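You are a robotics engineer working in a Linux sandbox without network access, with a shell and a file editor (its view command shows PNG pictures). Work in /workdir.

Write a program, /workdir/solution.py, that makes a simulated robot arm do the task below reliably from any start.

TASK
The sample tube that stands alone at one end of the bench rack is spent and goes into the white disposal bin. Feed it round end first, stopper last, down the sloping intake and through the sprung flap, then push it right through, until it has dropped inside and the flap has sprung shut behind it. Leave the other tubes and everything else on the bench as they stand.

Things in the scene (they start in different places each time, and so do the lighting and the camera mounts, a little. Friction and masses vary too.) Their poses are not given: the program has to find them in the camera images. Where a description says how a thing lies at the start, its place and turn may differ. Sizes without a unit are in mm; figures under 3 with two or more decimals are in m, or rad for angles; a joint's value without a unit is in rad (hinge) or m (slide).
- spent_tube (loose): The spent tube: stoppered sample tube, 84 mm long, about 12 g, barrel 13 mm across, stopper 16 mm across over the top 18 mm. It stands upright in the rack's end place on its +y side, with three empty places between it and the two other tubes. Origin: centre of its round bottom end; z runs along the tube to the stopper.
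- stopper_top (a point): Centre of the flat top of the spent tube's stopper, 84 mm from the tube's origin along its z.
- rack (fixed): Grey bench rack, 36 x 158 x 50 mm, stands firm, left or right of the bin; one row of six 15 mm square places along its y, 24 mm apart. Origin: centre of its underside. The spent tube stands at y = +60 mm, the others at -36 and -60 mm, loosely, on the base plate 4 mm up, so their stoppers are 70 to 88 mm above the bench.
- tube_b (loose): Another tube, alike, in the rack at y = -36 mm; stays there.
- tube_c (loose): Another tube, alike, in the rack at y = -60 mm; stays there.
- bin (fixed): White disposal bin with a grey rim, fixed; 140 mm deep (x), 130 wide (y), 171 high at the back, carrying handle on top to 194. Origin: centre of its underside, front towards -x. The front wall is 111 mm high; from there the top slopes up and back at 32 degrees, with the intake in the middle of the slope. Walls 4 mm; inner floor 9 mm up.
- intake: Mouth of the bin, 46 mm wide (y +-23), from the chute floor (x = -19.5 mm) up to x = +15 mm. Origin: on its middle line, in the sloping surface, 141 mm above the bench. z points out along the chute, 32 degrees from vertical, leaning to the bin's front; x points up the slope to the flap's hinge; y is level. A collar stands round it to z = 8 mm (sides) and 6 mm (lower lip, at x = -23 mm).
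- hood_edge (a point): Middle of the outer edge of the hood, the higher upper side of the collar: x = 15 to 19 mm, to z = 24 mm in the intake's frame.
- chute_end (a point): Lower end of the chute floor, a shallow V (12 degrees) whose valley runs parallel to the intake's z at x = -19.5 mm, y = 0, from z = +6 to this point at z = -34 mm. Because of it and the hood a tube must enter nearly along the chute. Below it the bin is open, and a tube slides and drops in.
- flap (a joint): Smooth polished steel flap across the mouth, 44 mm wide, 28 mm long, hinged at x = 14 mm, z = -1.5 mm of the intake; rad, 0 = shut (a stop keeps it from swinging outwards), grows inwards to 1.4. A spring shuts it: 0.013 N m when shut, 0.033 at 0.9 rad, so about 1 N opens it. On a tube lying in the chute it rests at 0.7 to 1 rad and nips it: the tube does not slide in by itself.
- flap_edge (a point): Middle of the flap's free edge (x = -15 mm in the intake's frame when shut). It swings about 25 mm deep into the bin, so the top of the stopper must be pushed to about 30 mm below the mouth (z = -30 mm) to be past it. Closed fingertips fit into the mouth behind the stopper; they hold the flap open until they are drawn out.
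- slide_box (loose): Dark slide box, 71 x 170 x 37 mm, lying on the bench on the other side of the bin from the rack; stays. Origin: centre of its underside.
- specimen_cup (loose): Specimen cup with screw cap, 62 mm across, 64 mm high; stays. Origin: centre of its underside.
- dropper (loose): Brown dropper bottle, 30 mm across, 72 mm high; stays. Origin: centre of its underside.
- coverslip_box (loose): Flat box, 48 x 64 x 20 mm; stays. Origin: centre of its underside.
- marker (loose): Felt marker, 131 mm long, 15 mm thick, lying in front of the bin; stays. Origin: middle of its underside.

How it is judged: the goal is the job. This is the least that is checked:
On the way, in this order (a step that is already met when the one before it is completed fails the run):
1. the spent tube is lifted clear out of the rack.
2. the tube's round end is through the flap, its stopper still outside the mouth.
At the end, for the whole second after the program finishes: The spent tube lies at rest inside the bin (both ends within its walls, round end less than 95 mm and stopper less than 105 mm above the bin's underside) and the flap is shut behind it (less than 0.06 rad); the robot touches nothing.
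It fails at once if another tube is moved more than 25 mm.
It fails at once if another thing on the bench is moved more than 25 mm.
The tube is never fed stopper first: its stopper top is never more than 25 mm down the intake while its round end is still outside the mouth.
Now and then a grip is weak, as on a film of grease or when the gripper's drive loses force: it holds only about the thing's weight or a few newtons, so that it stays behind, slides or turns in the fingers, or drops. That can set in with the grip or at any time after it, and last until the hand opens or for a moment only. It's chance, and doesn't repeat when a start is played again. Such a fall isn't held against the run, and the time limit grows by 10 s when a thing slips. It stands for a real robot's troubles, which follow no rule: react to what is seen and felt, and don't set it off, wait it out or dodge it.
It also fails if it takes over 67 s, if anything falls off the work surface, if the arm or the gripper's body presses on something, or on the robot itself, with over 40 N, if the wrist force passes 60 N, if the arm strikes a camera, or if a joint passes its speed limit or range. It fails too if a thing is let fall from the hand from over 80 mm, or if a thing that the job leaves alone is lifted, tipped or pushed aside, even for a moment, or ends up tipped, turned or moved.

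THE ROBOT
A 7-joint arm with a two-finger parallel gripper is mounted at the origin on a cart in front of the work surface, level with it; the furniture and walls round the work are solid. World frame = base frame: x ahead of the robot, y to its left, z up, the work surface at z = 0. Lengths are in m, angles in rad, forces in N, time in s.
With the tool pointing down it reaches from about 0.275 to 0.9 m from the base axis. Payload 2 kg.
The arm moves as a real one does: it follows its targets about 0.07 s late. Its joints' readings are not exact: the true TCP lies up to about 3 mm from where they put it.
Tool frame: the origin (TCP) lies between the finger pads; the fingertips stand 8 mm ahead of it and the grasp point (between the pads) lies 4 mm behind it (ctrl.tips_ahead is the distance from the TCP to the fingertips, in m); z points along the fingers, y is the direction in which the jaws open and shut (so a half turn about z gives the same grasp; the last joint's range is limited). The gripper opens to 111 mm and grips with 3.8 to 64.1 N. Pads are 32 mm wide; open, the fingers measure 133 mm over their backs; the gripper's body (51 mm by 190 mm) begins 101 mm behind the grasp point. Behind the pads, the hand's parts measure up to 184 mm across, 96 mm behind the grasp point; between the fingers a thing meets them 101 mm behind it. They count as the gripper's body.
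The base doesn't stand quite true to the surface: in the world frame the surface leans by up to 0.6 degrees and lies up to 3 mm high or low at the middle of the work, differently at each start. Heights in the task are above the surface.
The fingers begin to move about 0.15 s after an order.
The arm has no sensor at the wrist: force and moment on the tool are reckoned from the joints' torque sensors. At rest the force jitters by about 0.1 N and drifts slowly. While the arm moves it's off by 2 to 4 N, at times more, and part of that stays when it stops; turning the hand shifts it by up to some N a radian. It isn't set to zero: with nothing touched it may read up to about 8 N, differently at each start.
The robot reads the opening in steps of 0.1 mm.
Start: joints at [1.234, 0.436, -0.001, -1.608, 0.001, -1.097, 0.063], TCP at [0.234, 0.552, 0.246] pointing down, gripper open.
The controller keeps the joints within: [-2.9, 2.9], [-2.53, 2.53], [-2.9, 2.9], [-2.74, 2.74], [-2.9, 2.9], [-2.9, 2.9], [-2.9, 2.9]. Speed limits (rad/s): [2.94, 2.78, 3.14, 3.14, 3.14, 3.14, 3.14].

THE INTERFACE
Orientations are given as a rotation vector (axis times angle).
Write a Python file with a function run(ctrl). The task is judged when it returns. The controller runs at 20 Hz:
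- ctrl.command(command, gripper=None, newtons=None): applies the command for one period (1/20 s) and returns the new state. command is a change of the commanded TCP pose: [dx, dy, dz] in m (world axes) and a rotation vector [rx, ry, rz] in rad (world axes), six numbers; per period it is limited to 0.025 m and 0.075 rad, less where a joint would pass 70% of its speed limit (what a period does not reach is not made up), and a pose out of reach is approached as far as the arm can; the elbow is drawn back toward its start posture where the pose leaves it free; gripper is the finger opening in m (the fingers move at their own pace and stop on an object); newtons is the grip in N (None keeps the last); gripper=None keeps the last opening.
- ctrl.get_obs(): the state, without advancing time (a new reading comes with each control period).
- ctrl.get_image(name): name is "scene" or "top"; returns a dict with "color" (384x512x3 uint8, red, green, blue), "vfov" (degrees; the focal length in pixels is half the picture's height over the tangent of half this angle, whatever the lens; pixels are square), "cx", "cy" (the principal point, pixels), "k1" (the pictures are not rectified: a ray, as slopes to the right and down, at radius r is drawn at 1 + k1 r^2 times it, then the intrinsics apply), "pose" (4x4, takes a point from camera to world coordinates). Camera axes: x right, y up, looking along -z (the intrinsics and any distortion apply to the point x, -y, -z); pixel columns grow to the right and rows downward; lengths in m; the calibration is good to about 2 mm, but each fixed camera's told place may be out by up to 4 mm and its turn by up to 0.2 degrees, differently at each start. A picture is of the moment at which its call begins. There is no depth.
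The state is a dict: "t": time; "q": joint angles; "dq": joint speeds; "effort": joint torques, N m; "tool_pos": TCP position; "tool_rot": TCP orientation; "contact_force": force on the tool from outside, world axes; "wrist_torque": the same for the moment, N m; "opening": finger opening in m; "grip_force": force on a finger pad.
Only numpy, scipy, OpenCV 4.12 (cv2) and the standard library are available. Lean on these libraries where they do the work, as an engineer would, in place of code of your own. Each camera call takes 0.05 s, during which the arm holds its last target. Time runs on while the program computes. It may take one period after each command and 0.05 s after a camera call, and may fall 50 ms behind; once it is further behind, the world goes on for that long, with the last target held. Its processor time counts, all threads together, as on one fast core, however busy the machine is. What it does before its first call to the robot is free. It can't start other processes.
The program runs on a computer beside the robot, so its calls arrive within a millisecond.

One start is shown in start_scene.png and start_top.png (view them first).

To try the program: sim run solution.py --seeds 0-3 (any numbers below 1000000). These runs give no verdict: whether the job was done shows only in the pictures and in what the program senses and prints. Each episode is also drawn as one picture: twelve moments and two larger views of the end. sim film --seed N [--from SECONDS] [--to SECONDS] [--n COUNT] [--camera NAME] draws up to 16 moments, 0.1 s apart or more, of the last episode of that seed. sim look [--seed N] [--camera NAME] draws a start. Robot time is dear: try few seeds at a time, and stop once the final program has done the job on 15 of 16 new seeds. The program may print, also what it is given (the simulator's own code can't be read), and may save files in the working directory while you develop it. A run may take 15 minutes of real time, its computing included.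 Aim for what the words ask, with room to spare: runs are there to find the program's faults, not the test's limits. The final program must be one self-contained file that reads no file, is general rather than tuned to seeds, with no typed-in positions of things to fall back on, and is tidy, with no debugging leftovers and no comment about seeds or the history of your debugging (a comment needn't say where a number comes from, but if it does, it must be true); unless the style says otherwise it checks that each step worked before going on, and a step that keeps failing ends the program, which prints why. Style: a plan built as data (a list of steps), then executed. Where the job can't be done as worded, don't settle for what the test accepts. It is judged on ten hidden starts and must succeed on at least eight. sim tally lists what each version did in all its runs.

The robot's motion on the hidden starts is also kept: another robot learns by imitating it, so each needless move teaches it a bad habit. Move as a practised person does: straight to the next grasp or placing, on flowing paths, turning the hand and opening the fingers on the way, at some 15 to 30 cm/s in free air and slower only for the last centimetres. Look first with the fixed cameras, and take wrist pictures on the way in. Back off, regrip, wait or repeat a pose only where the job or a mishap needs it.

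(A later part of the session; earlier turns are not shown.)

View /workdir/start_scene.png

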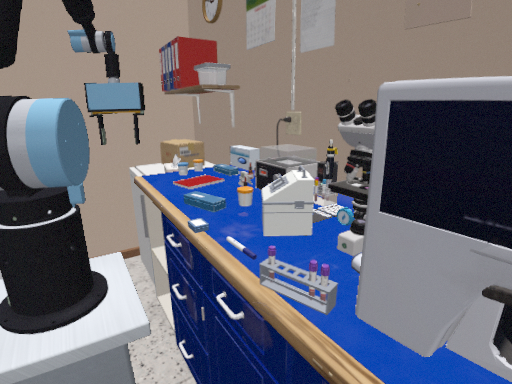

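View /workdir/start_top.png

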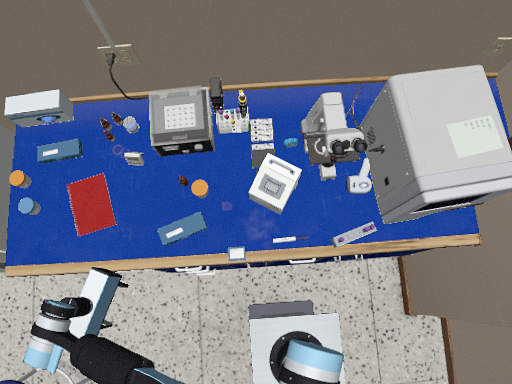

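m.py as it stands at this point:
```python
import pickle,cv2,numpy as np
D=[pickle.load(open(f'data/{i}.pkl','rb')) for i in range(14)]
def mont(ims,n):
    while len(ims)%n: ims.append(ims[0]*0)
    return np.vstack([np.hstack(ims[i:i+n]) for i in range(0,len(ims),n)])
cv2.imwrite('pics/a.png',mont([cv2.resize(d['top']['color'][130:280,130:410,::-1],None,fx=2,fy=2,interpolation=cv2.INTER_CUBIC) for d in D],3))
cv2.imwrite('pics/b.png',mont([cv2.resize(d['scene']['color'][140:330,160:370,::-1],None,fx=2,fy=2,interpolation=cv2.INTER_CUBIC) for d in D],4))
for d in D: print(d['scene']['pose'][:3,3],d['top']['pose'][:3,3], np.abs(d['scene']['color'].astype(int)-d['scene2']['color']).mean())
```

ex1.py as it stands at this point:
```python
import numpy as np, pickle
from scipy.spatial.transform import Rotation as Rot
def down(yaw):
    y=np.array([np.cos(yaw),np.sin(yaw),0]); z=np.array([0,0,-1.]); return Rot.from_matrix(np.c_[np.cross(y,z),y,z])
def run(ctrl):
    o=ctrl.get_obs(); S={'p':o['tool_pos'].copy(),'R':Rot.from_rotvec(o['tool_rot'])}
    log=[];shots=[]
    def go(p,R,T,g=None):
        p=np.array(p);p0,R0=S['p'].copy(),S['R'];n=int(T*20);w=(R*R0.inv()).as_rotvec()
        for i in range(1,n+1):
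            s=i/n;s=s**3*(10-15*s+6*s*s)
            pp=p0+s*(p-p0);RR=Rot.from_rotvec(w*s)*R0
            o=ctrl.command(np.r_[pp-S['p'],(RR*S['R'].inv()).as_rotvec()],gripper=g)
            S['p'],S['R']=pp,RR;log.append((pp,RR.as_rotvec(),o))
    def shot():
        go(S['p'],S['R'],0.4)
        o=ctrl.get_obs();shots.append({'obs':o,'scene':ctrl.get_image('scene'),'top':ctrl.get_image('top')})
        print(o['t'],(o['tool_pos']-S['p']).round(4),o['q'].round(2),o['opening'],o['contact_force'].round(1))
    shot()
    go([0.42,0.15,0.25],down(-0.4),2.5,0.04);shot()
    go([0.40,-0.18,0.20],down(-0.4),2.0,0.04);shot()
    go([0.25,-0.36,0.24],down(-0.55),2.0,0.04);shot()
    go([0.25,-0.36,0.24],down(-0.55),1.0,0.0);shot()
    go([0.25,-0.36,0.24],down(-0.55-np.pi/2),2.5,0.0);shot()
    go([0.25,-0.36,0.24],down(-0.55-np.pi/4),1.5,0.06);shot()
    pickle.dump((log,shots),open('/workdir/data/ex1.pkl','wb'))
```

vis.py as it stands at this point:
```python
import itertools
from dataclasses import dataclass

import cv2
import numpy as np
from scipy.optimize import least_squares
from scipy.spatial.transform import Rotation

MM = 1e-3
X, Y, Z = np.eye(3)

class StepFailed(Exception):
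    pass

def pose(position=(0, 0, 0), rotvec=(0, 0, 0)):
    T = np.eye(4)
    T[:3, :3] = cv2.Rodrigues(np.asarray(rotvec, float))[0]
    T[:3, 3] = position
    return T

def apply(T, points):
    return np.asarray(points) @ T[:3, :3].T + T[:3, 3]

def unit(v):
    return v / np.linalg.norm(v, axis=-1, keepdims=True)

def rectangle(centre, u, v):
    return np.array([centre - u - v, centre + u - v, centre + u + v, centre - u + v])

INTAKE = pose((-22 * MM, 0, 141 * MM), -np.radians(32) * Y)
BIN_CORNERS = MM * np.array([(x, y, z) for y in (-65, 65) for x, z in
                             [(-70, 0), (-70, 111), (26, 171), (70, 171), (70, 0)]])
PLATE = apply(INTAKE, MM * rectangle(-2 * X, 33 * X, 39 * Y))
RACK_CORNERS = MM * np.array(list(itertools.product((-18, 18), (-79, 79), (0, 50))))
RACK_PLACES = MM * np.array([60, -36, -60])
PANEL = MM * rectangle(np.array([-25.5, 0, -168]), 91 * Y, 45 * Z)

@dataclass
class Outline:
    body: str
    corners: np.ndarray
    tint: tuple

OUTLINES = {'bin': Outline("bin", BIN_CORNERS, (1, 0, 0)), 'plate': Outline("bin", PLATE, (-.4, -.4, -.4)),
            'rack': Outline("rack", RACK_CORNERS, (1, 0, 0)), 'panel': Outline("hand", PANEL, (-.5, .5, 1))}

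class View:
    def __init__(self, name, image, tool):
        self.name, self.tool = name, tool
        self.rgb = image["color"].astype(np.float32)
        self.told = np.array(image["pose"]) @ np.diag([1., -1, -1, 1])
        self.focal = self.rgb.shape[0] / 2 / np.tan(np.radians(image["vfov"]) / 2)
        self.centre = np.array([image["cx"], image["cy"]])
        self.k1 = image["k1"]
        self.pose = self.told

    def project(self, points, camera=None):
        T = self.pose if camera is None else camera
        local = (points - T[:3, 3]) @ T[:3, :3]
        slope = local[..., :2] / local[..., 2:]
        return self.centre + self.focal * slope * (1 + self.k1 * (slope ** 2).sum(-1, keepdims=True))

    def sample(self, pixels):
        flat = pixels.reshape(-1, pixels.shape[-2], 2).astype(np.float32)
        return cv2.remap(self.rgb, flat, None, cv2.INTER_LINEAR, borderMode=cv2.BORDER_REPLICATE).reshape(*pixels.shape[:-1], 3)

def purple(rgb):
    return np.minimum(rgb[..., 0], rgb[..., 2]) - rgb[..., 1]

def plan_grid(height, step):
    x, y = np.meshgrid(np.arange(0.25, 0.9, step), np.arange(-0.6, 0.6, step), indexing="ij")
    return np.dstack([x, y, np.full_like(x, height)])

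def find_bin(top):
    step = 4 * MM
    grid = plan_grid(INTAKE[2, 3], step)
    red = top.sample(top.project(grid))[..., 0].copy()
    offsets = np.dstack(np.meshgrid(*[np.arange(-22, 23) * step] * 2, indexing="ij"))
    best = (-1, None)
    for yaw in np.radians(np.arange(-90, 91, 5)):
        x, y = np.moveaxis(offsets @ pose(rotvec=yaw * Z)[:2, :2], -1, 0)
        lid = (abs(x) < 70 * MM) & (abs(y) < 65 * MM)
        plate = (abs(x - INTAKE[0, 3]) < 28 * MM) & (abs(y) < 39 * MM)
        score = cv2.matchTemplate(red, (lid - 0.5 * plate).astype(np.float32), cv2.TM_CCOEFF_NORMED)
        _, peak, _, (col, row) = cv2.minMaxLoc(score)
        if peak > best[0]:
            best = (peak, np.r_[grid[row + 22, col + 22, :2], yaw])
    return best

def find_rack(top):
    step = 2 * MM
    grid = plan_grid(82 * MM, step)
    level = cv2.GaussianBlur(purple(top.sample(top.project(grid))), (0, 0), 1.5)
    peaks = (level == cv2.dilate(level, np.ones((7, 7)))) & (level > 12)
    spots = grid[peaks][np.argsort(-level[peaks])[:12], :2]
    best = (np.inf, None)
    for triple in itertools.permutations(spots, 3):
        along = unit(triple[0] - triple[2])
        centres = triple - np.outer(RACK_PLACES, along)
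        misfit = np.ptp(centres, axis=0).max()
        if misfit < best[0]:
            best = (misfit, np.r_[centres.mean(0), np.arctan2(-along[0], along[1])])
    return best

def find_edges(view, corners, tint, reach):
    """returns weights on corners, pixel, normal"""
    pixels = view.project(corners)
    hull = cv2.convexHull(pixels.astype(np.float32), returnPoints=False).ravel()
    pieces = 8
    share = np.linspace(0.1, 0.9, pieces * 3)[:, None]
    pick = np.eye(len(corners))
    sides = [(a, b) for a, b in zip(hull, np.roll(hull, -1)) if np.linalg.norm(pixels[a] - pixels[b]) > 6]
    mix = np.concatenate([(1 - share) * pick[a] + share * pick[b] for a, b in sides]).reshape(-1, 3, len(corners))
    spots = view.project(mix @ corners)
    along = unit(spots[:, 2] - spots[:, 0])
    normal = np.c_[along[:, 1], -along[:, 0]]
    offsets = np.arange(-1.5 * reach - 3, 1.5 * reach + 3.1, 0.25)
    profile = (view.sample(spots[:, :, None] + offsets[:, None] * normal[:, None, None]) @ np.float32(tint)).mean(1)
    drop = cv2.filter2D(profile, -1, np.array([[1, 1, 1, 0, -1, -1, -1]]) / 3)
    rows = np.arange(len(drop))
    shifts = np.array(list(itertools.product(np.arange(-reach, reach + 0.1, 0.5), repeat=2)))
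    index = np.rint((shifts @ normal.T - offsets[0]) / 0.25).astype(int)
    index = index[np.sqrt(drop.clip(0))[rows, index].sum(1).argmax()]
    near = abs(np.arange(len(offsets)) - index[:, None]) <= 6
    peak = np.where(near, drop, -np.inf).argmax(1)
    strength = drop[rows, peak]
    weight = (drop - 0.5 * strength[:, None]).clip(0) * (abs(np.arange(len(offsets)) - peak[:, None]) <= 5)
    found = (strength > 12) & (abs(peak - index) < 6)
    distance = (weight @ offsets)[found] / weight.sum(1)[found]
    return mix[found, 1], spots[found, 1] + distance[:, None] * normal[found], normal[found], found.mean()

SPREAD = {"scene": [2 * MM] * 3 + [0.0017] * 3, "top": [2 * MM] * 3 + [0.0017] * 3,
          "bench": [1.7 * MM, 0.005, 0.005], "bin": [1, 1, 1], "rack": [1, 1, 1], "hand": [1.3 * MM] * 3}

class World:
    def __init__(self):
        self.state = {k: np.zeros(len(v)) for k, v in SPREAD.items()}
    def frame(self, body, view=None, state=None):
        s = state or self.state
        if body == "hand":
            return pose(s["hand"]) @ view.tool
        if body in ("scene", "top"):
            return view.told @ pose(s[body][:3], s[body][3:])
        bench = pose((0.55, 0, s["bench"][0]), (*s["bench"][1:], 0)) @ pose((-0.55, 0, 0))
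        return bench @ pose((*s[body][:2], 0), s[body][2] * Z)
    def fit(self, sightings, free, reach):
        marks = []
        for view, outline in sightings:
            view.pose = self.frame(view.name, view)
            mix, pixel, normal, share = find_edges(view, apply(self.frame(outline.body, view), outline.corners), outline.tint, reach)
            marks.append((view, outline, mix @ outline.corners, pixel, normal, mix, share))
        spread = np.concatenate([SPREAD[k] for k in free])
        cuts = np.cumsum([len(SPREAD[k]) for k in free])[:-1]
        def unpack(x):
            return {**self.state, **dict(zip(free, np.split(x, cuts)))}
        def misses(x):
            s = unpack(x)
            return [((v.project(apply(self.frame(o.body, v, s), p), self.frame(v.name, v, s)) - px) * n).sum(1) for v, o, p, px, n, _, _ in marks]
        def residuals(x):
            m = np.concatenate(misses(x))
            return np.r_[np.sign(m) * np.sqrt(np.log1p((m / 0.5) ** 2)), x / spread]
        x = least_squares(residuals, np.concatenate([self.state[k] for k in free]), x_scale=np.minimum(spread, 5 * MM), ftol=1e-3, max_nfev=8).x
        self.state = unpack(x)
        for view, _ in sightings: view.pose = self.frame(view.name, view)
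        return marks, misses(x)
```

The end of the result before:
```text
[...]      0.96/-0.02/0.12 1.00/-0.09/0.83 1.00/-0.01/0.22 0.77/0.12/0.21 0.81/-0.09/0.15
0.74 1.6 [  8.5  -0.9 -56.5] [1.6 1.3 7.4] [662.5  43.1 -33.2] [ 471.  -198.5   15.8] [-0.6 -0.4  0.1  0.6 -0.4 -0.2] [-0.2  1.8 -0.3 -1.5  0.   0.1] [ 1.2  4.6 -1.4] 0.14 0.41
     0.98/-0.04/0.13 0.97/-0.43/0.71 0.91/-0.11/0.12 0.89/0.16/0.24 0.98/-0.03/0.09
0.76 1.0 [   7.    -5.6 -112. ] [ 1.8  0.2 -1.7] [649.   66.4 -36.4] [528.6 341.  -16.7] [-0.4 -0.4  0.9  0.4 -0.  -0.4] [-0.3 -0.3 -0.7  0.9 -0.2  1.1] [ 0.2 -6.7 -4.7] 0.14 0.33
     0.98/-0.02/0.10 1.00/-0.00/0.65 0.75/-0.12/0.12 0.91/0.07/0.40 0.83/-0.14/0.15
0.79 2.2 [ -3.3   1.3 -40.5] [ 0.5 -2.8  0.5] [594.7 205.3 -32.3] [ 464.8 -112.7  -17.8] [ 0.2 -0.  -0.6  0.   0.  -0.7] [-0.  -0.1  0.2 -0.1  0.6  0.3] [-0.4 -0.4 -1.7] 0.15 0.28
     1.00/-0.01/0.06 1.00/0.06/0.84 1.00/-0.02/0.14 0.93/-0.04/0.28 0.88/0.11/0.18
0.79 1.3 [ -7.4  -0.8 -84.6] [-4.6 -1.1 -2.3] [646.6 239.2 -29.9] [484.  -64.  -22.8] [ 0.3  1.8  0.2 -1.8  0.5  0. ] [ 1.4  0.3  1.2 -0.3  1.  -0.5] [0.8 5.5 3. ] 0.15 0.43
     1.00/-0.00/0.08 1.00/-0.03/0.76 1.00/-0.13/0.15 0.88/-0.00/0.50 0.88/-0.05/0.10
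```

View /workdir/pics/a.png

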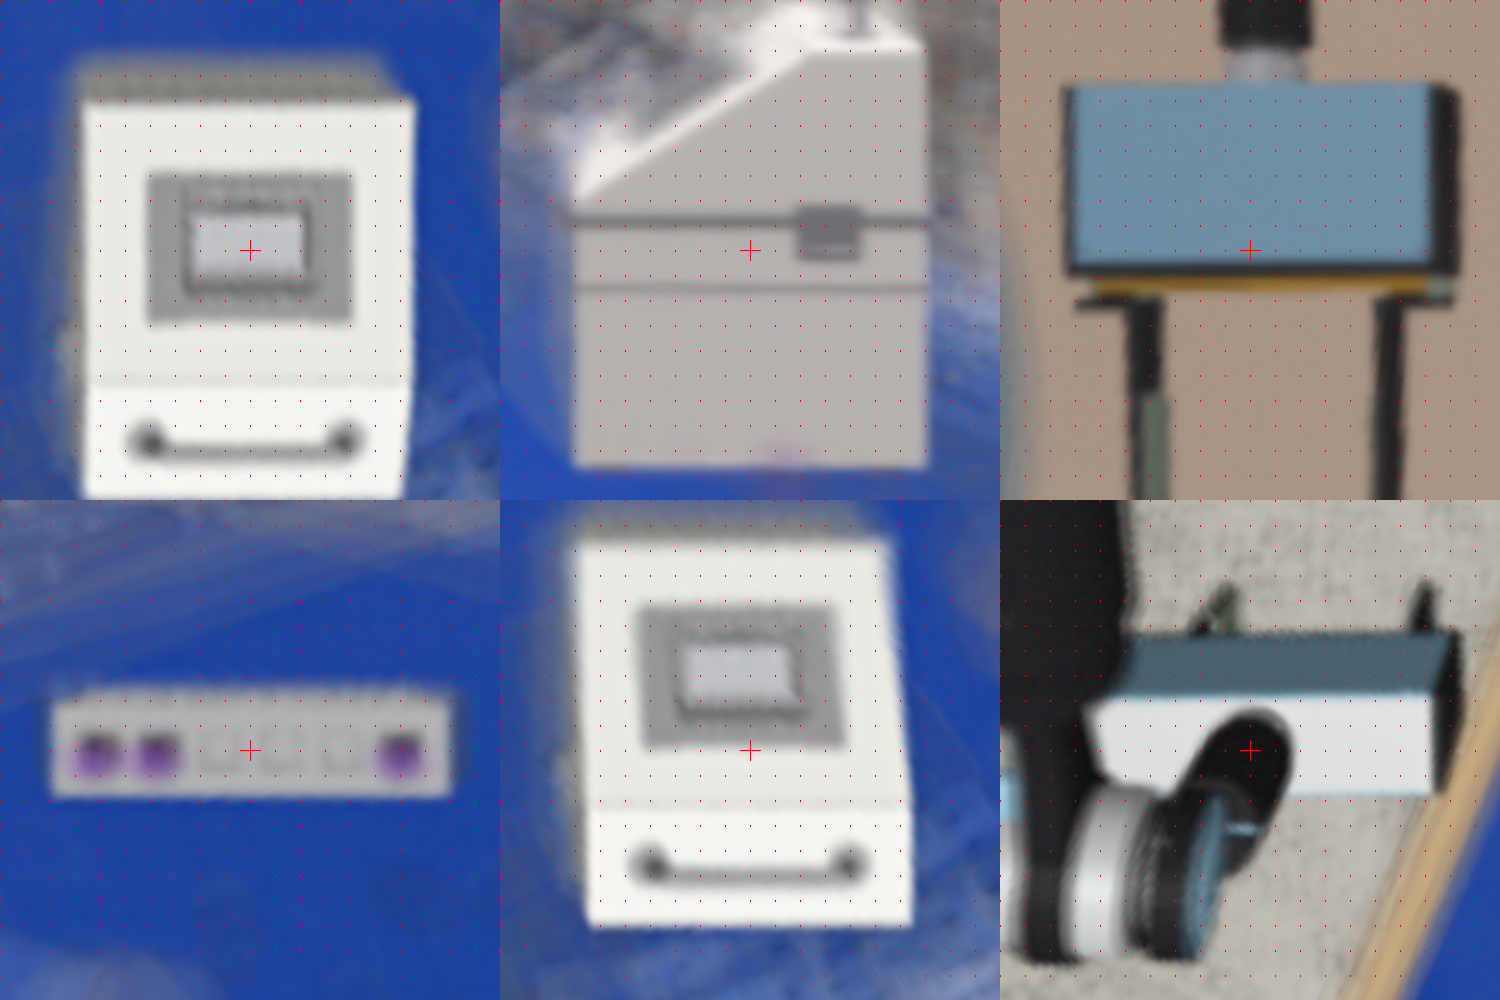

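```bash
cd /workdir; sed -i 's|\[(-70, 0), (-70, 111), (26, 171), (70, 171), (70, 0)\]|[(-70, 5), (-70, 111), (26, 171), (70, 171), (70, 5)]|; s|^PLATE.*|PLATE = apply(INTAKE, MM * rectangle(np.array([-2, 0, 0.5]), 30 * X, 41 * Y))|; s|^PANEL.*|PANEL = MM * rectangle(np.array([-25.5, 0, -164]), 89.5 * Y, 45 * Z)|' vis.py
cat > t2.py <<'E'
from vis import *
import pickle,time,cam,collections
np.set_printoptions(precision=1,suppress=True,linewidth=200)
D=[pickle.load(open(f'data/{i}.pkl','rb')) for i in range(14)]
O=OUTLINES;acc=collections.defaultdict(list);st=[];tex=[]
for d in D:
    tool=pose(d['obs']['tool_pos'],d['obs']['tool_rot'])
    top,sc=View('top',d['top'],tool),View('scene',d['scene'],tool)
    W=World();a,W.state['bin']=find_bin(top);b,W.state['rack']=find_rack(top)
    T=[(top,O[k]) for k in ('bin','plate','rack')];S=[(sc,O[k]) for k in ('bin','rack','panel')]
    W.fit(T,['bin','rack'],4);W.fit(T,['bin','rack'],2)
    W.fit(T+S,list(SPREAD),6)
    m,r=W.fit(T+S,list(SPREAD),2)
    print(W.state['bin']*[1e3,1e3,57.3],W.state['rack']*[1e3,1e3,57.3],W.state['top']*1e3,W.state['scene']*1e3,W.state['bench']*1e3,W.state['hand']*1e3)
    st.append(np.concatenate([W.state[k] for k in ('top','scene','bench','hand')]))
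    for nm,k,x in zip(['Tbin','Tplate','Track','Sbin','Srack','Spanel'],m,r):
        for mix,e in zip(k[5],x): acc[nm,str((k[1].corners[mix>0]*1e3).round().astype(int).tolist())].append(-e)
    B=W.frame('bin');I=B@INTAKE
    def w(v,F,u,vv,ru,rv,res=0.4):
        a,b=np.meshgrid(np.arange(*ru,res),np.arange(*rv,res));return v.sample(v.project(apply(F,MM*(a[...,None]*u+b[...,None]*vv))))[...,::-1]
    tex.append([w(top,I,Y,X,(-100,100),(-100,100)),w(sc,B@pose((0,-.065,.09)),X,-Z,(-100,100),(-100,100))])
print(np.mean(st,0)*1e3,'\n',np.std(st,0)*1e3)
for k in sorted(acc): print(k,len(acc[k]),'%.2f %.2f'%(np.median(acc[k]),np.std(acc[k])))
log,sh=pickle.load(open('data/ex1.pkl','rb'))
av=[np.mean([t[i] for t in tex],0).astype(np.uint8) for i in range(2)]
for a in av:
    for k in range(0,500,25):
        for j in range(0,500,25): a[k,j]=(0,0,255);a[k+1,j]=(0,0,255)
    cv2.drawMarker(a,(250,250),(0,0,255))
ims=[]
for s in sh[1:4]:
    tool=pose(s['obs']['tool_pos'],s['obs']['tool_rot']);sc=View('scene',s['scene'],tool);W=World()
    W.fit([(sc,O['panel'])],['scene','hand'],6);m,r=W.fit([(sc,O['panel'])],['scene','hand'],2);print(W.state['scene']*1e3,W.state['hand']*1e3,r[0].round(1))
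    a=w(sc,W.frame('hand',sc)@pose((-.0155,0,0)),Y,Z,(-50,50),(-70,30),.2).astype(np.uint8).copy()
    for y in (-.5,.5): cv2.drawMarker(a,(int(250+y*s['obs']['opening']*5000),390),(0,0,255))
    ims.append(a)
cv2.imwrite('pics/a.png',cam.mont(ims+av,3))
E
OMP_NUM_THREADS=1 python3 t2.py
```

View /workdir/pics/a.png

```text
[642.4  44.2 -36.9] [ 474.6 -203.9   10.3] [ 0.3  2.2  0.9 -1.4  0.4 -0.6] [-0.8  2.4 -0.3 -1.7 -0.8 -1.6] [1.2 7.2 5.2] [1.3 0.2 0.8]
[647.4 136.   -9.9] [ 487.5 -213.7   -4.6] [ 1.7 -0.1  1.1  1.1  1.7 -1.2] [-1.6  0.1  0.4  0.2 -0.5  0.3] [-0.3 -1.1  6.3] [0.4 0.2 0.6]
[592.8  78.4 -34.5] [ 432.7 -184.1  -20.8] [ 0.3  3.1  0.2 -2.3  0.8 -1. ] [ 1.3 -0.3  0.4 -0.1  0.9  0.1] [-0.3  6.9  1.8] [0.7 0.2 0.4]
[572.8 154.9 -20.3] [ 444.9 -124.5  -16. ] [-0.9  0.8 -0.1 -0.5 -0.4  0.3] [ 1.3 -1.3 -1.6  1.2 -0.1  0.6] [-0.4  0.7 -0.3] [ 0.1  0.4 -0.4]
[625.5 196.6 -34.8] [457.3 -91.3 -15.2] [ 0.7 -0.1  0.3  1.   0.8 -1.5] [ 0.4  1.3 -0.2  0.3  0.8  1.4] [ 2.1 -0.3  9.1] [-0.1  0.6 -0.6]
[663.4 122.  -28.9] [502.6 349.3 -20.4] [-0.   1.2  0.2 -0.7  0.8 -0.7] [ 0.9 -0.2 -0.5  0.3  0.4  0.2] [-0.1  6.9  2.4] [0.3 0.3 0.2]
[615.1  51.1 -26.3] [504.6 331.3  -7.5] [-0.9  0.1  0.4  0.5 -0.3  0.5] [ 1.5  2.5 -0.9 -1.5 -0.1  0.1] [1.9 5.6 4.2] [-0.1  0.5  0. ]
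[641.9 190.5 -30.3] [ 488.2 -136.4   14.8] [-0.1  0.3  0.7 -0.1 -0.2  0.9] [-0.1 -0.3 -1.3 -0.6 -1.5 -0.6] [0.4 7.2 0.8] [ 0.4  0.3 -0.1]
[625.4  83.  -14.6] [523.7 294.3  -6. ] [-0.3  0.6  1.7  0.3 -0.1  0.3] [-0.5 -0.1 -1.9  0.7 -1.6  0.1] [ 1.  -0.8  5.2] [ 0.7  0.4 -0.1]
[677.1 101.4 -15. ] [538.2 396.9  19.9] [-0.2  2.5  1.7 -1.5 -0.   0.3] [ 2.   0.4  0.5 -0.4  0.6 -0.4] [0.5 0.2 5.5] [0.1 0.3 0.9]
[660.4  41.9 -33.2] [ 469.5 -199.3   15.8] [-0.1  0.6  0.6  0.2  0.2 -0.7] [-0.4  2.1 -1.2 -1.  -0.6 -0.2] [1.3 4.9 5.2] [0.7 0.4 0.3]
[648.6  64.4 -36.4] [528.8 338.6 -16.7] [0.4 0.1 1.6 0.7 0.9 0.5] [ 1.  -1.1  0.   0.7 -0.1  0.7] [-0.5 -1.9  1.2] [-0.6  0.3  0.5]
[592.5 202.8 -32. ] [ 463.6 -113.7  -17.9] [ 0.8  0.7  0.2 -0.3  0.8 -1.1] [ 0.1 -0.8 -0.5  1.6  0.1  1.8] [ 1.7 -2.2 -0. ] [ 0.3  0.5 -1.2]
[643.5 237.4 -29.7] [481.5 -64.9 -22.8] [ 0.7  3.2  0.9 -2.6  1.  -0.4] [ 0.7  0.5  0.6  0.2 -0.1 -0.6] [1.1 3.8 6.8] [0.9 0.2 0.3]
[ 0.2  1.1  0.7 -0.4  0.5 -0.3  0.4  0.4 -0.5 -0.  -0.2  0.1  0.7  2.6  3.8  0.4  0.3  0.1] 
 [0.7 1.1 0.6 1.1 0.6 0.7 1.  1.2 0.8 0.9 0.7 0.8 0.9 3.6 2.7 0.5 0.1 0.6]
('Sbin', '[[-70, -65, 111], [-70, 65, 111]]') 43 0.33 0.25
('Sbin', '[[-70, -65, 5], [-70, -65, 111]]') 43 0.18 0.19
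('Sbin', '[[-70, -65, 5], [-70, 65, 5]]') 64 0.06 0.19
('Sbin', '[[-70, -65, 5], [70, -65, 5]]') 111 0.14 0.27
('Sbin', '[[-70, 65, 111], [26, 65, 171]]') 93 0.10 0.23
('Sbin', '[[-70, 65, 5], [-70, 65, 111]]') 41 0.04 0.58
('Sbin', '[[26, 65, 171], [70, 65, 171]]') 87 0.03 0.59
('Sbin', '[[70, -65, 171], [70, -65, 5]]') 99 0.12 0.39
('Sbin', '[[70, -65, 171], [70, 65, 171]]') 106 0.09 0.22
('Spanel', '[[-26, -90, -209], [-26, -90, -119]]') 112 -0.17 0.12
('Spanel', '[[-26, -90, -209], [-26, 90, -209]]') 112 -0.06 0.22
('Spanel', '[[-26, 90, -119], [-26, -90, -119]]') 112 -0.08 0.14
('Spanel', '[[-26, 90, -209], [-26, 90, -119]]') 112 -0.15 0.13
('Srack', '[[-18, -79, 0], [-18, 79, 0]]') 112 -0.17 0.22
('Srack', '[[-18, -79, 0], [18, -79, 0]]') 111 0.08 0.13
('Srack', '[[-18, 79, 0], [-18, 79, 50]]') 112 0.02 0.22
('Srack', '[[-18, 79, 50], [18, 79, 50]]') 72 -0.07 0.17
('Srack', '[[18, -79, 0], [18, -79, 50]]') 112 -0.05 0.16
('Srack', '[[18, -79, 50], [18, 79, 50]]') 87 0.00 0.35
('Tbin', '[[-70, -65, 111], [26, -65, 171]]') 7 0.41 0.33
('Tbin', '[[-70, -65, 5], [-70, -65, 111]]') 8 0.19 0.28
('Tbin', '[[-70, -65, 5], [-70, 65, 5]]') 112 0.21 0.12
('Tbin', '[[-70, -65, 5], [70, -65, 5]]') 96 0.03 0.32
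('Tbin', '[[-70, 65, 111], [26, 65, 171]]') 112 0.12 0.12
('Tbin', '[[-70, 65, 5], [-70, 65, 111]]') 112 -0.04 0.28
('Tbin', '[[26, -65, 171], [70, -65, 171]]') 8 0.11 0.10
('Tbin', '[[26, 65, 171], [70, 65, 171]]') 110 -0.07 0.20
('Tbin', '[[70, -65, 171], [70, -65, 5]]') 94 -0.16 0.39
('Tbin', '[[70, -65, 171], [70, 65, 171]]') 111 -0.01 0.19
('Tplate', '[[-49, -41, 124], [-49, 41, 124]]') 112 -0.22 0.12
('Tplate', '[[-49, -41, 124], [1, -41, 156]]') 112 0.12 0.13
('Tplate', '[[1, -41, 156], [1, 41, 156]]') 112 0.14 0.17
('Tplate', '[[1, 41, 156], [-49, 41, 124]]') 112 0.10 0.12
('Track', '[[-18, -79, 0], [-18, 79, 0]]') 112 0.19 0.18
('Track', '[[-18, -79, 0], [18, -79, 0]]') 23 -0.32 0.41
('Track', '[[-18, -79, 50], [18, -79, 50]]') 72 -0.05 0.13
('Track', '[[-18, 79, 0], [18, 79, 0]]') 56 -0.11 0.23
('Track', '[[-18, 79, 50], [18, 79, 50]]') 40 -0.07 0.16
('Track', '[[18, -79, 50], [18, 79, 50]]') 112 0.07 0.10
[-1.   2.1  0.7 -1.2 -0.4 -0.6] [ 0.3 -0.3  0.9] [ 0.2 -0.  -0.1 -0.1 -0.  -0.   0.1  0.1 -0.1 -0.1 -0.1 -0.   0.1  0.   0.1 -0.1 -0.1  0.   0.1  0.1 -0.1  0.   0.2  0.3 -0.2 -0.1 -0.  -0.1 -0.1  0.1  0.2  0.1]
[ 0.1  1.3  1.8 -0.6 -0.1 -0.5] [-0.3 -0.5  0.7] [-0.  -0.   0.1  0.1  0.1  0.3  0.3  0.3 -0.2 -0.1 -0.1 -0.2 -0.2 -0.2 -0.1 -0.   0.1  0.1 -0.   0.2  0.2  0.2  0.3  0.4 -0.2 -0.2 -0.2 -0.1 -0.1 -0.  -0.  -0.1]
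[ 0.8  1.8  1.2 -0.4  0.4 -0.7] [-0.4 -0.1  0.9] [-0.1 -0.1  0.1 -0.1  0.1  0.1 -0.1  0.1 -0.2 -0.2 -0.   0.   0.1  0.1  0.   0.3 -0.1 -0.2 -0.1  0.  -0.1  0.1  0.   0.8]
```

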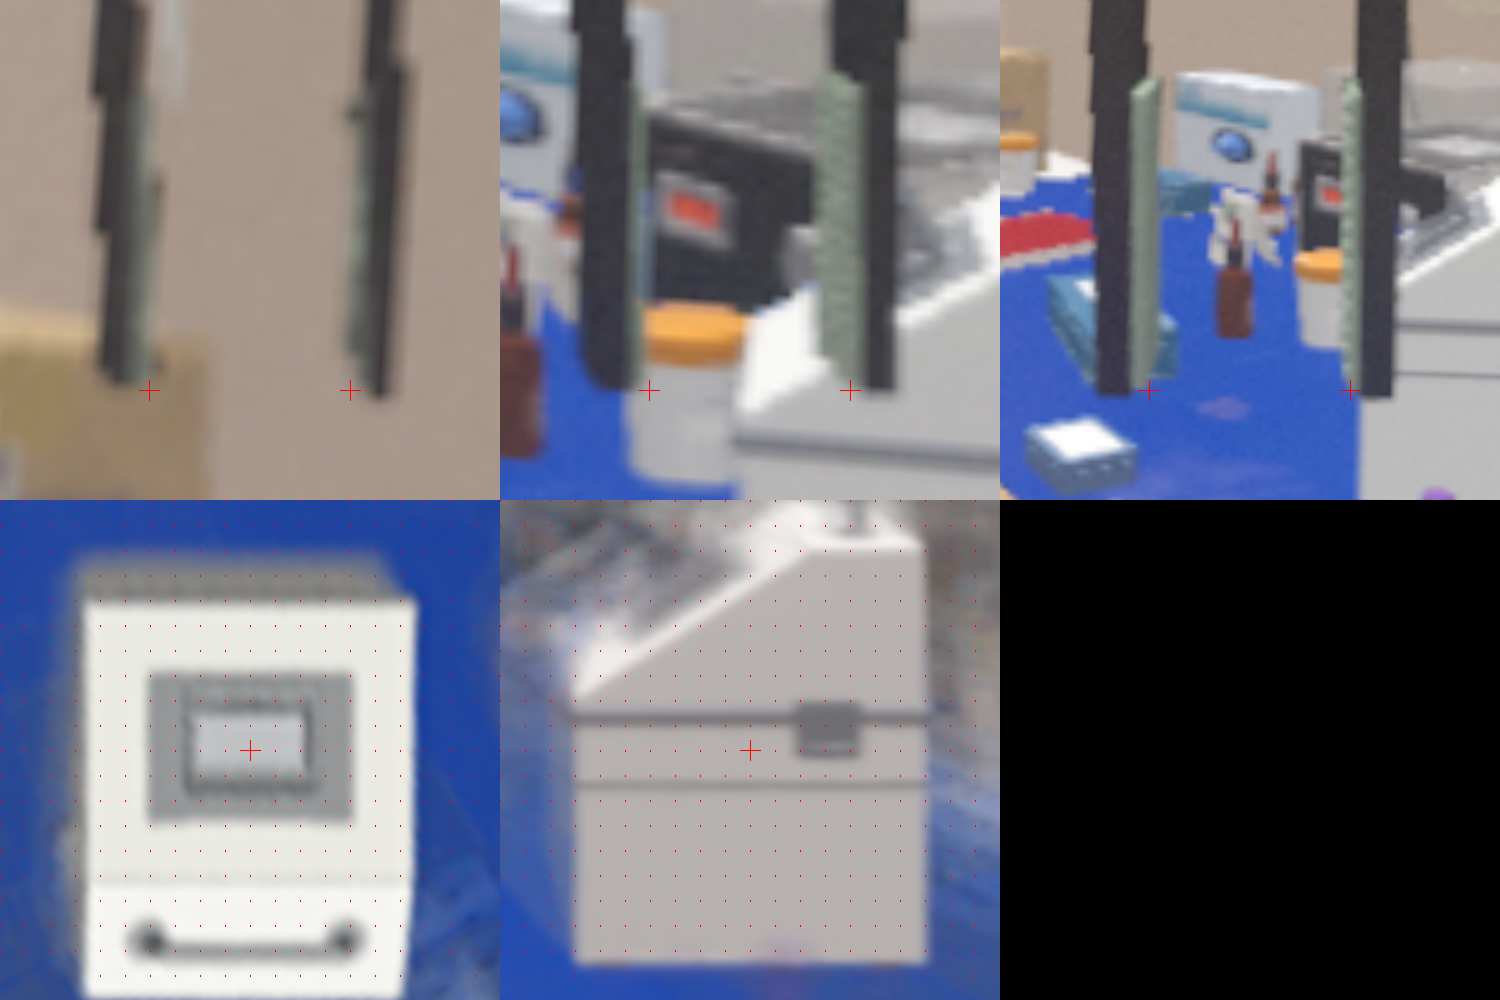

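```bash
cd /workdir; python3 - <<'E'
s=open('vis.py').read()
s=s.replace("m = np.concatenate(misses(x))","m = np.concatenate([m - m.clip(-0.6, 0.6).mean() for m in misses(x)])")
s=s.replace("np.array([-2, 0, 0.5]), 30 * X, 41 * Y","np.array([-1.5, 0, 0.5]), 30 * X, 41 * Y")
s=s.replace("(-70, 5)","(-70, 4)").replace("(70, 5)","(70, 4)").replace("-164]","-163.6]")
open('vis.py','w').write(s)
E
OMP_NUM_THREADS=1 python3 t2.py | sed -n 1,16p
cat > mot.py <<'E'

PERIOD = 0.05
class Arm:
    WEIGHTS = np.hanning(11)[1:-1] / np.hanning(11).sum()
    def __init__(self, ctrl):
        self.ctrl = ctrl
        self.obs = ctrl.get_obs()
        self.sent = self.tool
        self.queue = [self.sent] * len(self.WEIGHTS)
        self.jaws = None; self.newtons = None
    @property
    def tool(self):
        return pose(self.obs["tool_pos"], self.obs["tool_rot"])
    def tick(self, aim=None):
        self.queue = self.queue[1:] + [self.queue[-1] if aim is None else aim]
        mean = np.tensordot(self.WEIGHTS, self.queue, 1)
        target = pose(mean[:3, 3], Rotation.from_matrix(mean[:3, :3]).as_rotvec())
        turn = Rotation.from_matrix(target[:3, :3] @ self.sent[:3, :3].T).as_rotvec()
        self.obs = self.ctrl.command(np.r_[target[:3, 3] - self.sent[:3, 3], turn], gripper=self.jaws, newtons=self.newtons)
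        self.sent = target
    def move(self, goal, speed):
        start = self.queue[-1]
        shift = goal[:3, 3] - start[:3, 3]
        turn = Rotation.from_matrix(goal[:3, :3] @ start[:3, :3].T).as_rotvec()
        n = int(np.ceil(max(np.linalg.norm(shift) / speed, np.linalg.norm(turn) / 0.9, PERIOD) / PERIOD))
        for s in np.arange(1, n + 1) / n:
            aim = pose(rotvec=s * turn) @ start
            aim[:3, 3] = start[:3, 3] + s * shift
            self.tick(aim)
    def wait(self, n):
        for _ in range(n): self.tick()
    def look(self, name):
        self.obs = self.ctrl.get_obs()
        return View(name, self.ctrl.get_image(name), self.tool)

def run(ctrl):
    np.set_printoptions(precision=1,suppress=True,linewidth=200)
    arm = Arm(ctrl); O = OUTLINES
    top, sc = arm.look('top'), arm.look('scene')
    W=World();a,W.state['bin']=find_bin(top);b,W.state['rack']=find_rack(top)
    T=[(top,O[k]) for k in ('bin','plate','rack')];S=[(sc,O[k]) for k in ('bin','rack','panel')]
    W.fit(T,['bin','rack'],4);W.fit(T+S,list(SPREAD),6);W.fit(T+S,list(SPREAD),2)
    ctrl.W=W
    def hand(tag):
        v=arm.look('scene');old=W.state['hand'];m,r=W.fit([(v,O['panel'])],['hand'],3)
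        print(tag,round(arm.obs['t'],2),'hand',W.state['hand']*1e3,'res %.2f'%np.median(abs(r[0])),'err',(arm.tool-arm.sent)[:3,3]*1e3,'F',arm.obs['contact_force'],round(arm.obs['opening'],4))
    def go(F,p,speed): arm.move(pose(-W.state['hand'])@F@pose(MM*np.array(p)+0.008*Z)@DOWN,speed)
    DOWN=np.array([[0,1,0,0],[1,0,0,0],[0,0,-1,0],[0,0,0,1.]])
    G=W.frame('rack')@pose((0,.06,.088)); I=W.frame('bin')@INTAKE
    d=G[:3,3]-sc.pose[:3,3]; G=G@pose(rotvec=(np.arctan2(d[1],d[0])-np.pi/2-W.state['rack'][2])*Z)
    arm.jaws=0.04;arm.newtons=20
    go(G,(0,0,60),.28);go(G,(0,0,15),.12);hand('hover');go(G,(0,0,-11),.07);arm.wait(9);hand('at')
    arm.jaws=0;arm.wait(10);hand('closed')
    go(G,(0,0,45),.15);go(G,(0,0,85),.2);hand('lifted')
    go(I,(-8,0,73+50),.26);go(I,(-8,0,73+15),.12);hand('pre');arm.wait(10);hand('prestill');arm.look('top')
    go(I,(-8,0,30),.07);hand('mid');go(I,(-8,0,9),.05);arm.wait(9);hand('in');arm.look('top')
    arm.jaws=.024;arm.wait(2);go(I,(-11,0,10),.03);arm.wait(4);go(I,(-11,0,30),.08);arm.wait(7);hand('back')
    arm.jaws=0;go(I,(-3.5,0,30),.05);arm.wait(5);hand('shut');arm.look('top')
    go(I,(-3.5,0,-31),.06);arm.wait(9);hand('pushed')
    go(I,(-3.5,0,10),.1);go(I,(-3.5,0,70),.2);arm.wait(10);hand('out');arm.look('top')
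E
cat > rec.py <<'E'

_run = run
class _Rec:
    def __init__(s,c): s.c=c; s.tips_ahead=c.tips_ahead; s.log=[]; s.ims=[]
    def get_obs(s): return s.c.get_obs()
    def command(s,cmd,gripper=None,newtons=None):
        o=s.c.command(cmd,gripper=gripper,newtons=newtons); s.log.append((np.array(cmd),gripper,o)); return o
    def get_image(s,n):
        o=s.c.get_obs(); im=s.c.get_image(n); s.ims.append((n,o,im)); return im
def run(ctrl):
    import pickle,os
    r=_Rec(ctrl)
    try: _run(r)
    finally:
        f='/workdir/data/r%d.pkl'%os.getpid(); print(f)
        pickle.dump((r.log,r.ims,getattr(getattr(r,'W',None),'state',None)),open(f,'wb'))
E
cat vis.py mot.py rec.py > try.py; sim run try.py --seeds 0,5 --film || sim run try.py --seeds 4-5 --film
```

```text
[642.6  44.7 -37. ] [ 474.5 -203.7   10.6] [-0.1  1.9 -0.4 -1.6  0.2 -0.5] [-1.1  2.8  0.4 -1.8 -0.7 -1.7] [1.  6.7 4. ] [ 1.3 -0.2  0.6]
[647.9 136.5  -9.9] [ 487.6 -213.5   -4.4] [ 1.4 -0.5 -0.3  1.1  1.6 -1. ] [-1.7  0.5  0.6  0.  -0.5  0.2] [-0.6 -0.6  5.1] [0.3 0.  0.4]
[594.   79.9 -34.6] [ 433.5 -183.1  -20.7] [-0.4  2.6 -0.8 -2.   0.2 -0.8] [ 1.2 -0.3  0.4 -0.3  1.   0. ] [-1.   7.3  0. ] [ 0.6 -0.1  0.4]
[572.6 155.3 -20.4] [ 444.6 -124.4  -15.7] [-0.9  0.7 -0.1 -0.6 -0.5  0.6] [ 1.1 -1.4 -0.9  1.1 -0.2  0.5] [-0.3  1.5 -0.1] [ 0.   0.  -0.5]
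[627.6 199.5 -34.9] [458.9 -89.  -15.1] [-0.5 -0.9 -0.3  1.6 -0.3 -1.2] [ 0.2  0.9 -0.5  0.1  1.   1.2] [0.9 0.5 7.6] [-0.3  0.1 -0.4]
[663.7 122.8 -28.8] [502.9 349.9 -20.9] [-0.3  0.9 -0.3 -0.6  0.4 -0.6] [ 0.6  0.1 -0.1  0.2  0.5  0.1] [-0.1  5.5  2.2] [0.2 0.  0. ]
[616.2  52.6 -26.3] [505.9 334.2  -7.5] [-1.6 -0.4  0.1  0.8 -0.9 -0. ] [ 0.9  2.7 -0.8 -1.5  0.4  0.3] [1.5 3.3 3.6] [-0.1  0.   0.2]
[641.  189.8 -30.4] [ 487.1 -136.9   15. ] [ 0.2  0.5 -0.1 -0.6  0.2  1. ] [-0.5  0.2 -0.2 -0.6 -1.6 -0.6] [0.8 6.9 0.1] [ 0.4  0.1 -0.4]
[626.3  84.2 -14.6] [524.5 295.9  -5.8] [-0.9  0.2  0.1  0.3 -0.6  0.1] [-0.9  0.2 -1.5  0.4 -1.3  0.3] [ 0.3 -1.9  2.3] [ 0.7 -0.1 -0.2]
[679.5 103.5 -15. ] [539.9 399.9  19.7] [-1.2  1.4  0.2 -0.9 -0.9 -0.1] [ 1.6  0.7  0.  -0.6  1.1 -0.4] [-0.5 -0.4  4. ] [ 0.1 -0.1  0.9]
[660.1  42.2 -33.2] [ 469.1 -199.1   15.8] [-0.3  0.5 -0.1 -0.1  0.1 -0.6] [-0.8  2.3 -0.3 -1.1 -0.5 -0.1] [1.3 4.5 3.8] [ 0.7 -0.   0.1]
[650.   65.8 -36.5] [529.8 340.3 -17.1] [-0.2 -0.7  0.9  1.   0.3  0.4] [ 0.7 -0.9 -0.2  0.6  0.2  0.7] [-0.9 -3.3 -0.2] [-0.6  0.   0.4]
[594.5 205.4 -32.1] [ 465.1 -111.8  -17.7] [-0.2 -0.1 -0.4  0.2 -0.2 -0.8] [ 0.  -1.1 -0.9  1.3  0.2  1.6] [ 0.5 -1.7 -2.3] [ 0.1  0.1 -1. ]
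[646.2 240.9 -29.8] [483.9 -62.3 -23. ] [-0.7  2.3 -0.2 -1.9 -0.2 -0.5] [ 0.6  0.4 -0.3 -0.2  0.3 -0.7] [-0.5  4.3  4.1] [ 0.8 -0.1  0.5]
[-0.4  0.6 -0.1 -0.2 -0.  -0.3  0.1  0.5 -0.3 -0.2  0.   0.1  0.2  2.3  2.4  0.3 -0.   0.1] 
 [0.7 1.1 0.4 1.1 0.6 0.6 1.  1.3 0.6 0.9 0.8 0.8 0.8 3.5 2.6 0.5 0.1 0.5]
seed 0: ran (15.27 s, 0.12 s of it while the program computed)
  peaks (forces smoothed over 0.04 s; joint_speed as a share of its limit): {'wrist_N': 2.73, 'joint_speed': 0.42}
  printed:
    hover 3.27 hand [-1.3  0.5 -0.6] res 0.13 err [-1.  -2.7  8.3] F [ 4.1  1.5 -4. ] 0.04
    at 4.17 hand [-0.8  1.5  0.5] res 0.35 err [0.  0.5 0.2] F [ 3.   3.3 -4.9] 0.04
    closed 4.72 hand [-0.8  1.5  0.6] res 0.35 err [0.2 0.4 0.7] F [ 3.   3.3 -5.4] 0.0151
    lifted 5.42 hand [-1.3  0.4 -0.6] res 0.12 err [ 0.5  0.6 -7.3] F [ 3.3  2.6 -6. ] 0.0151
    pre 6.87 hand [-0.  -0.  -0.3] res 0.06 err [-4.2  4.3  6.1] F [ 2.7  4.8 -5.9] 0.0151
    prestill 7.42 hand [-0.1 -0.  -0.5] res 0.07 err [ 0.4 -1.9  0.2] F [ 4.4  2.4 -6.3] 0.0151
    mid 8.37 hand [-0.4  0.1 -0.6] res 0.06 err [-1.5  1.7  4. ] F [ 2.8  2.6 -5.4] 0.0151
    in 9.32 hand [-0.3  0.  -0.6] res 0.06 err [ 0.2 -0.6  0.4] F [ 2.2  3.  -6.7] 0.0151
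    back 10.47 hand [-0.2  0.  -0.5] res 0.09 err [0.2 1.2 1.4] F [ 4.3  2.5 -5.7] 0.024
    shut 10.92 hand [-0.3  0.  -0.5] res 0.07 err [-0.6  0.4 -0.2] F [ 3.9  3.  -5.8] 0.0005
    pushed 12.52 hand [-0.3  0.1 -0.4] res 0.08 err [ 0.2 -0.4  0.4] F [ 3.1  4.1 -7.5] 0.0005
    out 13.87 hand [-0.  -0.1 -0.4] res 0.07 err [0.2 0.6 1.5] F [ 4.3  2.3 -6.1] 0.0005
    /workdir/data/r1277.pkl
seed 5: ran (13.67 s, 0.07 s of it while the program computed)
  peaks (forces smoothed over 0.04 s; joint_speed as a share of its limit): {'wrist_N': 2.69, 'joint_speed': 0.2}
  printed:
    hover 1.82 hand [-0.4  0.2 -0.4] res 0.10 err [ 2.1 -2.1  7.2] F [ 1.2 -4.1 -1.1] 0.04
    at 2.73 hand [-0.1  0.3  0.7] res 0.16 err [0.2 0.4 0.4] F [ 0.4 -4.2  0.1] 0.04
    closed 3.27 hand [-0.1  0.3  0.7] res 0.14 err [0.2 0.4 0.6] F [ 0.4 -4.3 -0.2] 0.015
    lifted 3.92 hand [-0.4  0.2 -0.2] res 0.15 err [ 0.5  0.7 -7.7] F [ 0.3 -4.3 -1.9] 0.015
    pre 5.28 hand [-0.6  0.3 -0.1] res 0.11 err [-4.   4.7  8.1] F [-1.6 -3.2 -1.3] 0.015
    prestill 5.83 hand [-0.7  0.3 -0.1] res 0.07 err [ 0.5 -0.9 -0.2] F [-0.9 -3.8 -3.2] 0.015
    mid 6.78 hand [-0.8  0.5  0.1] res 0.06 err [-1.9  1.3  3.9] F [-1.5 -2.5 -2.1] 0.015
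    in 7.72 hand [-0.9  0.6  0.3] res 0.09 err [ 0.3 -0.5  0.4] F [-3.3 -2.  -4.7] 0.015
    back 8.93 hand [-0.8  0.4  0.2] res 0.09 err [0.4 1.3 1.5] F [-1.7 -3.  -2.5] 0.024
    shut 9.38 hand [-0.8  0.4  0.1] res 0.09 err [-0.8 -0.1 -0.3] F [-1.7 -2.8 -1.8] 0.0005
    pushed 10.97 hand [-1.   1.1  1.3] res 0.10 err [ 0.3 -0.1  0.3] F [-2.3 -1.1 -3.2] 0.0005
    out 12.28 hand [-0.7  0.3  0.2] res 0.09 err [-0.   0.4  1.4] F [-1.  -2.7 -3.2] 0.0005
    /workdir/data/r1278.pkl
seed 0 drawn, picture: /workdir/pics/film_17_0.png
seed 5 drawn, picture: /workdir/pics/film_17_5.png
2 run
```

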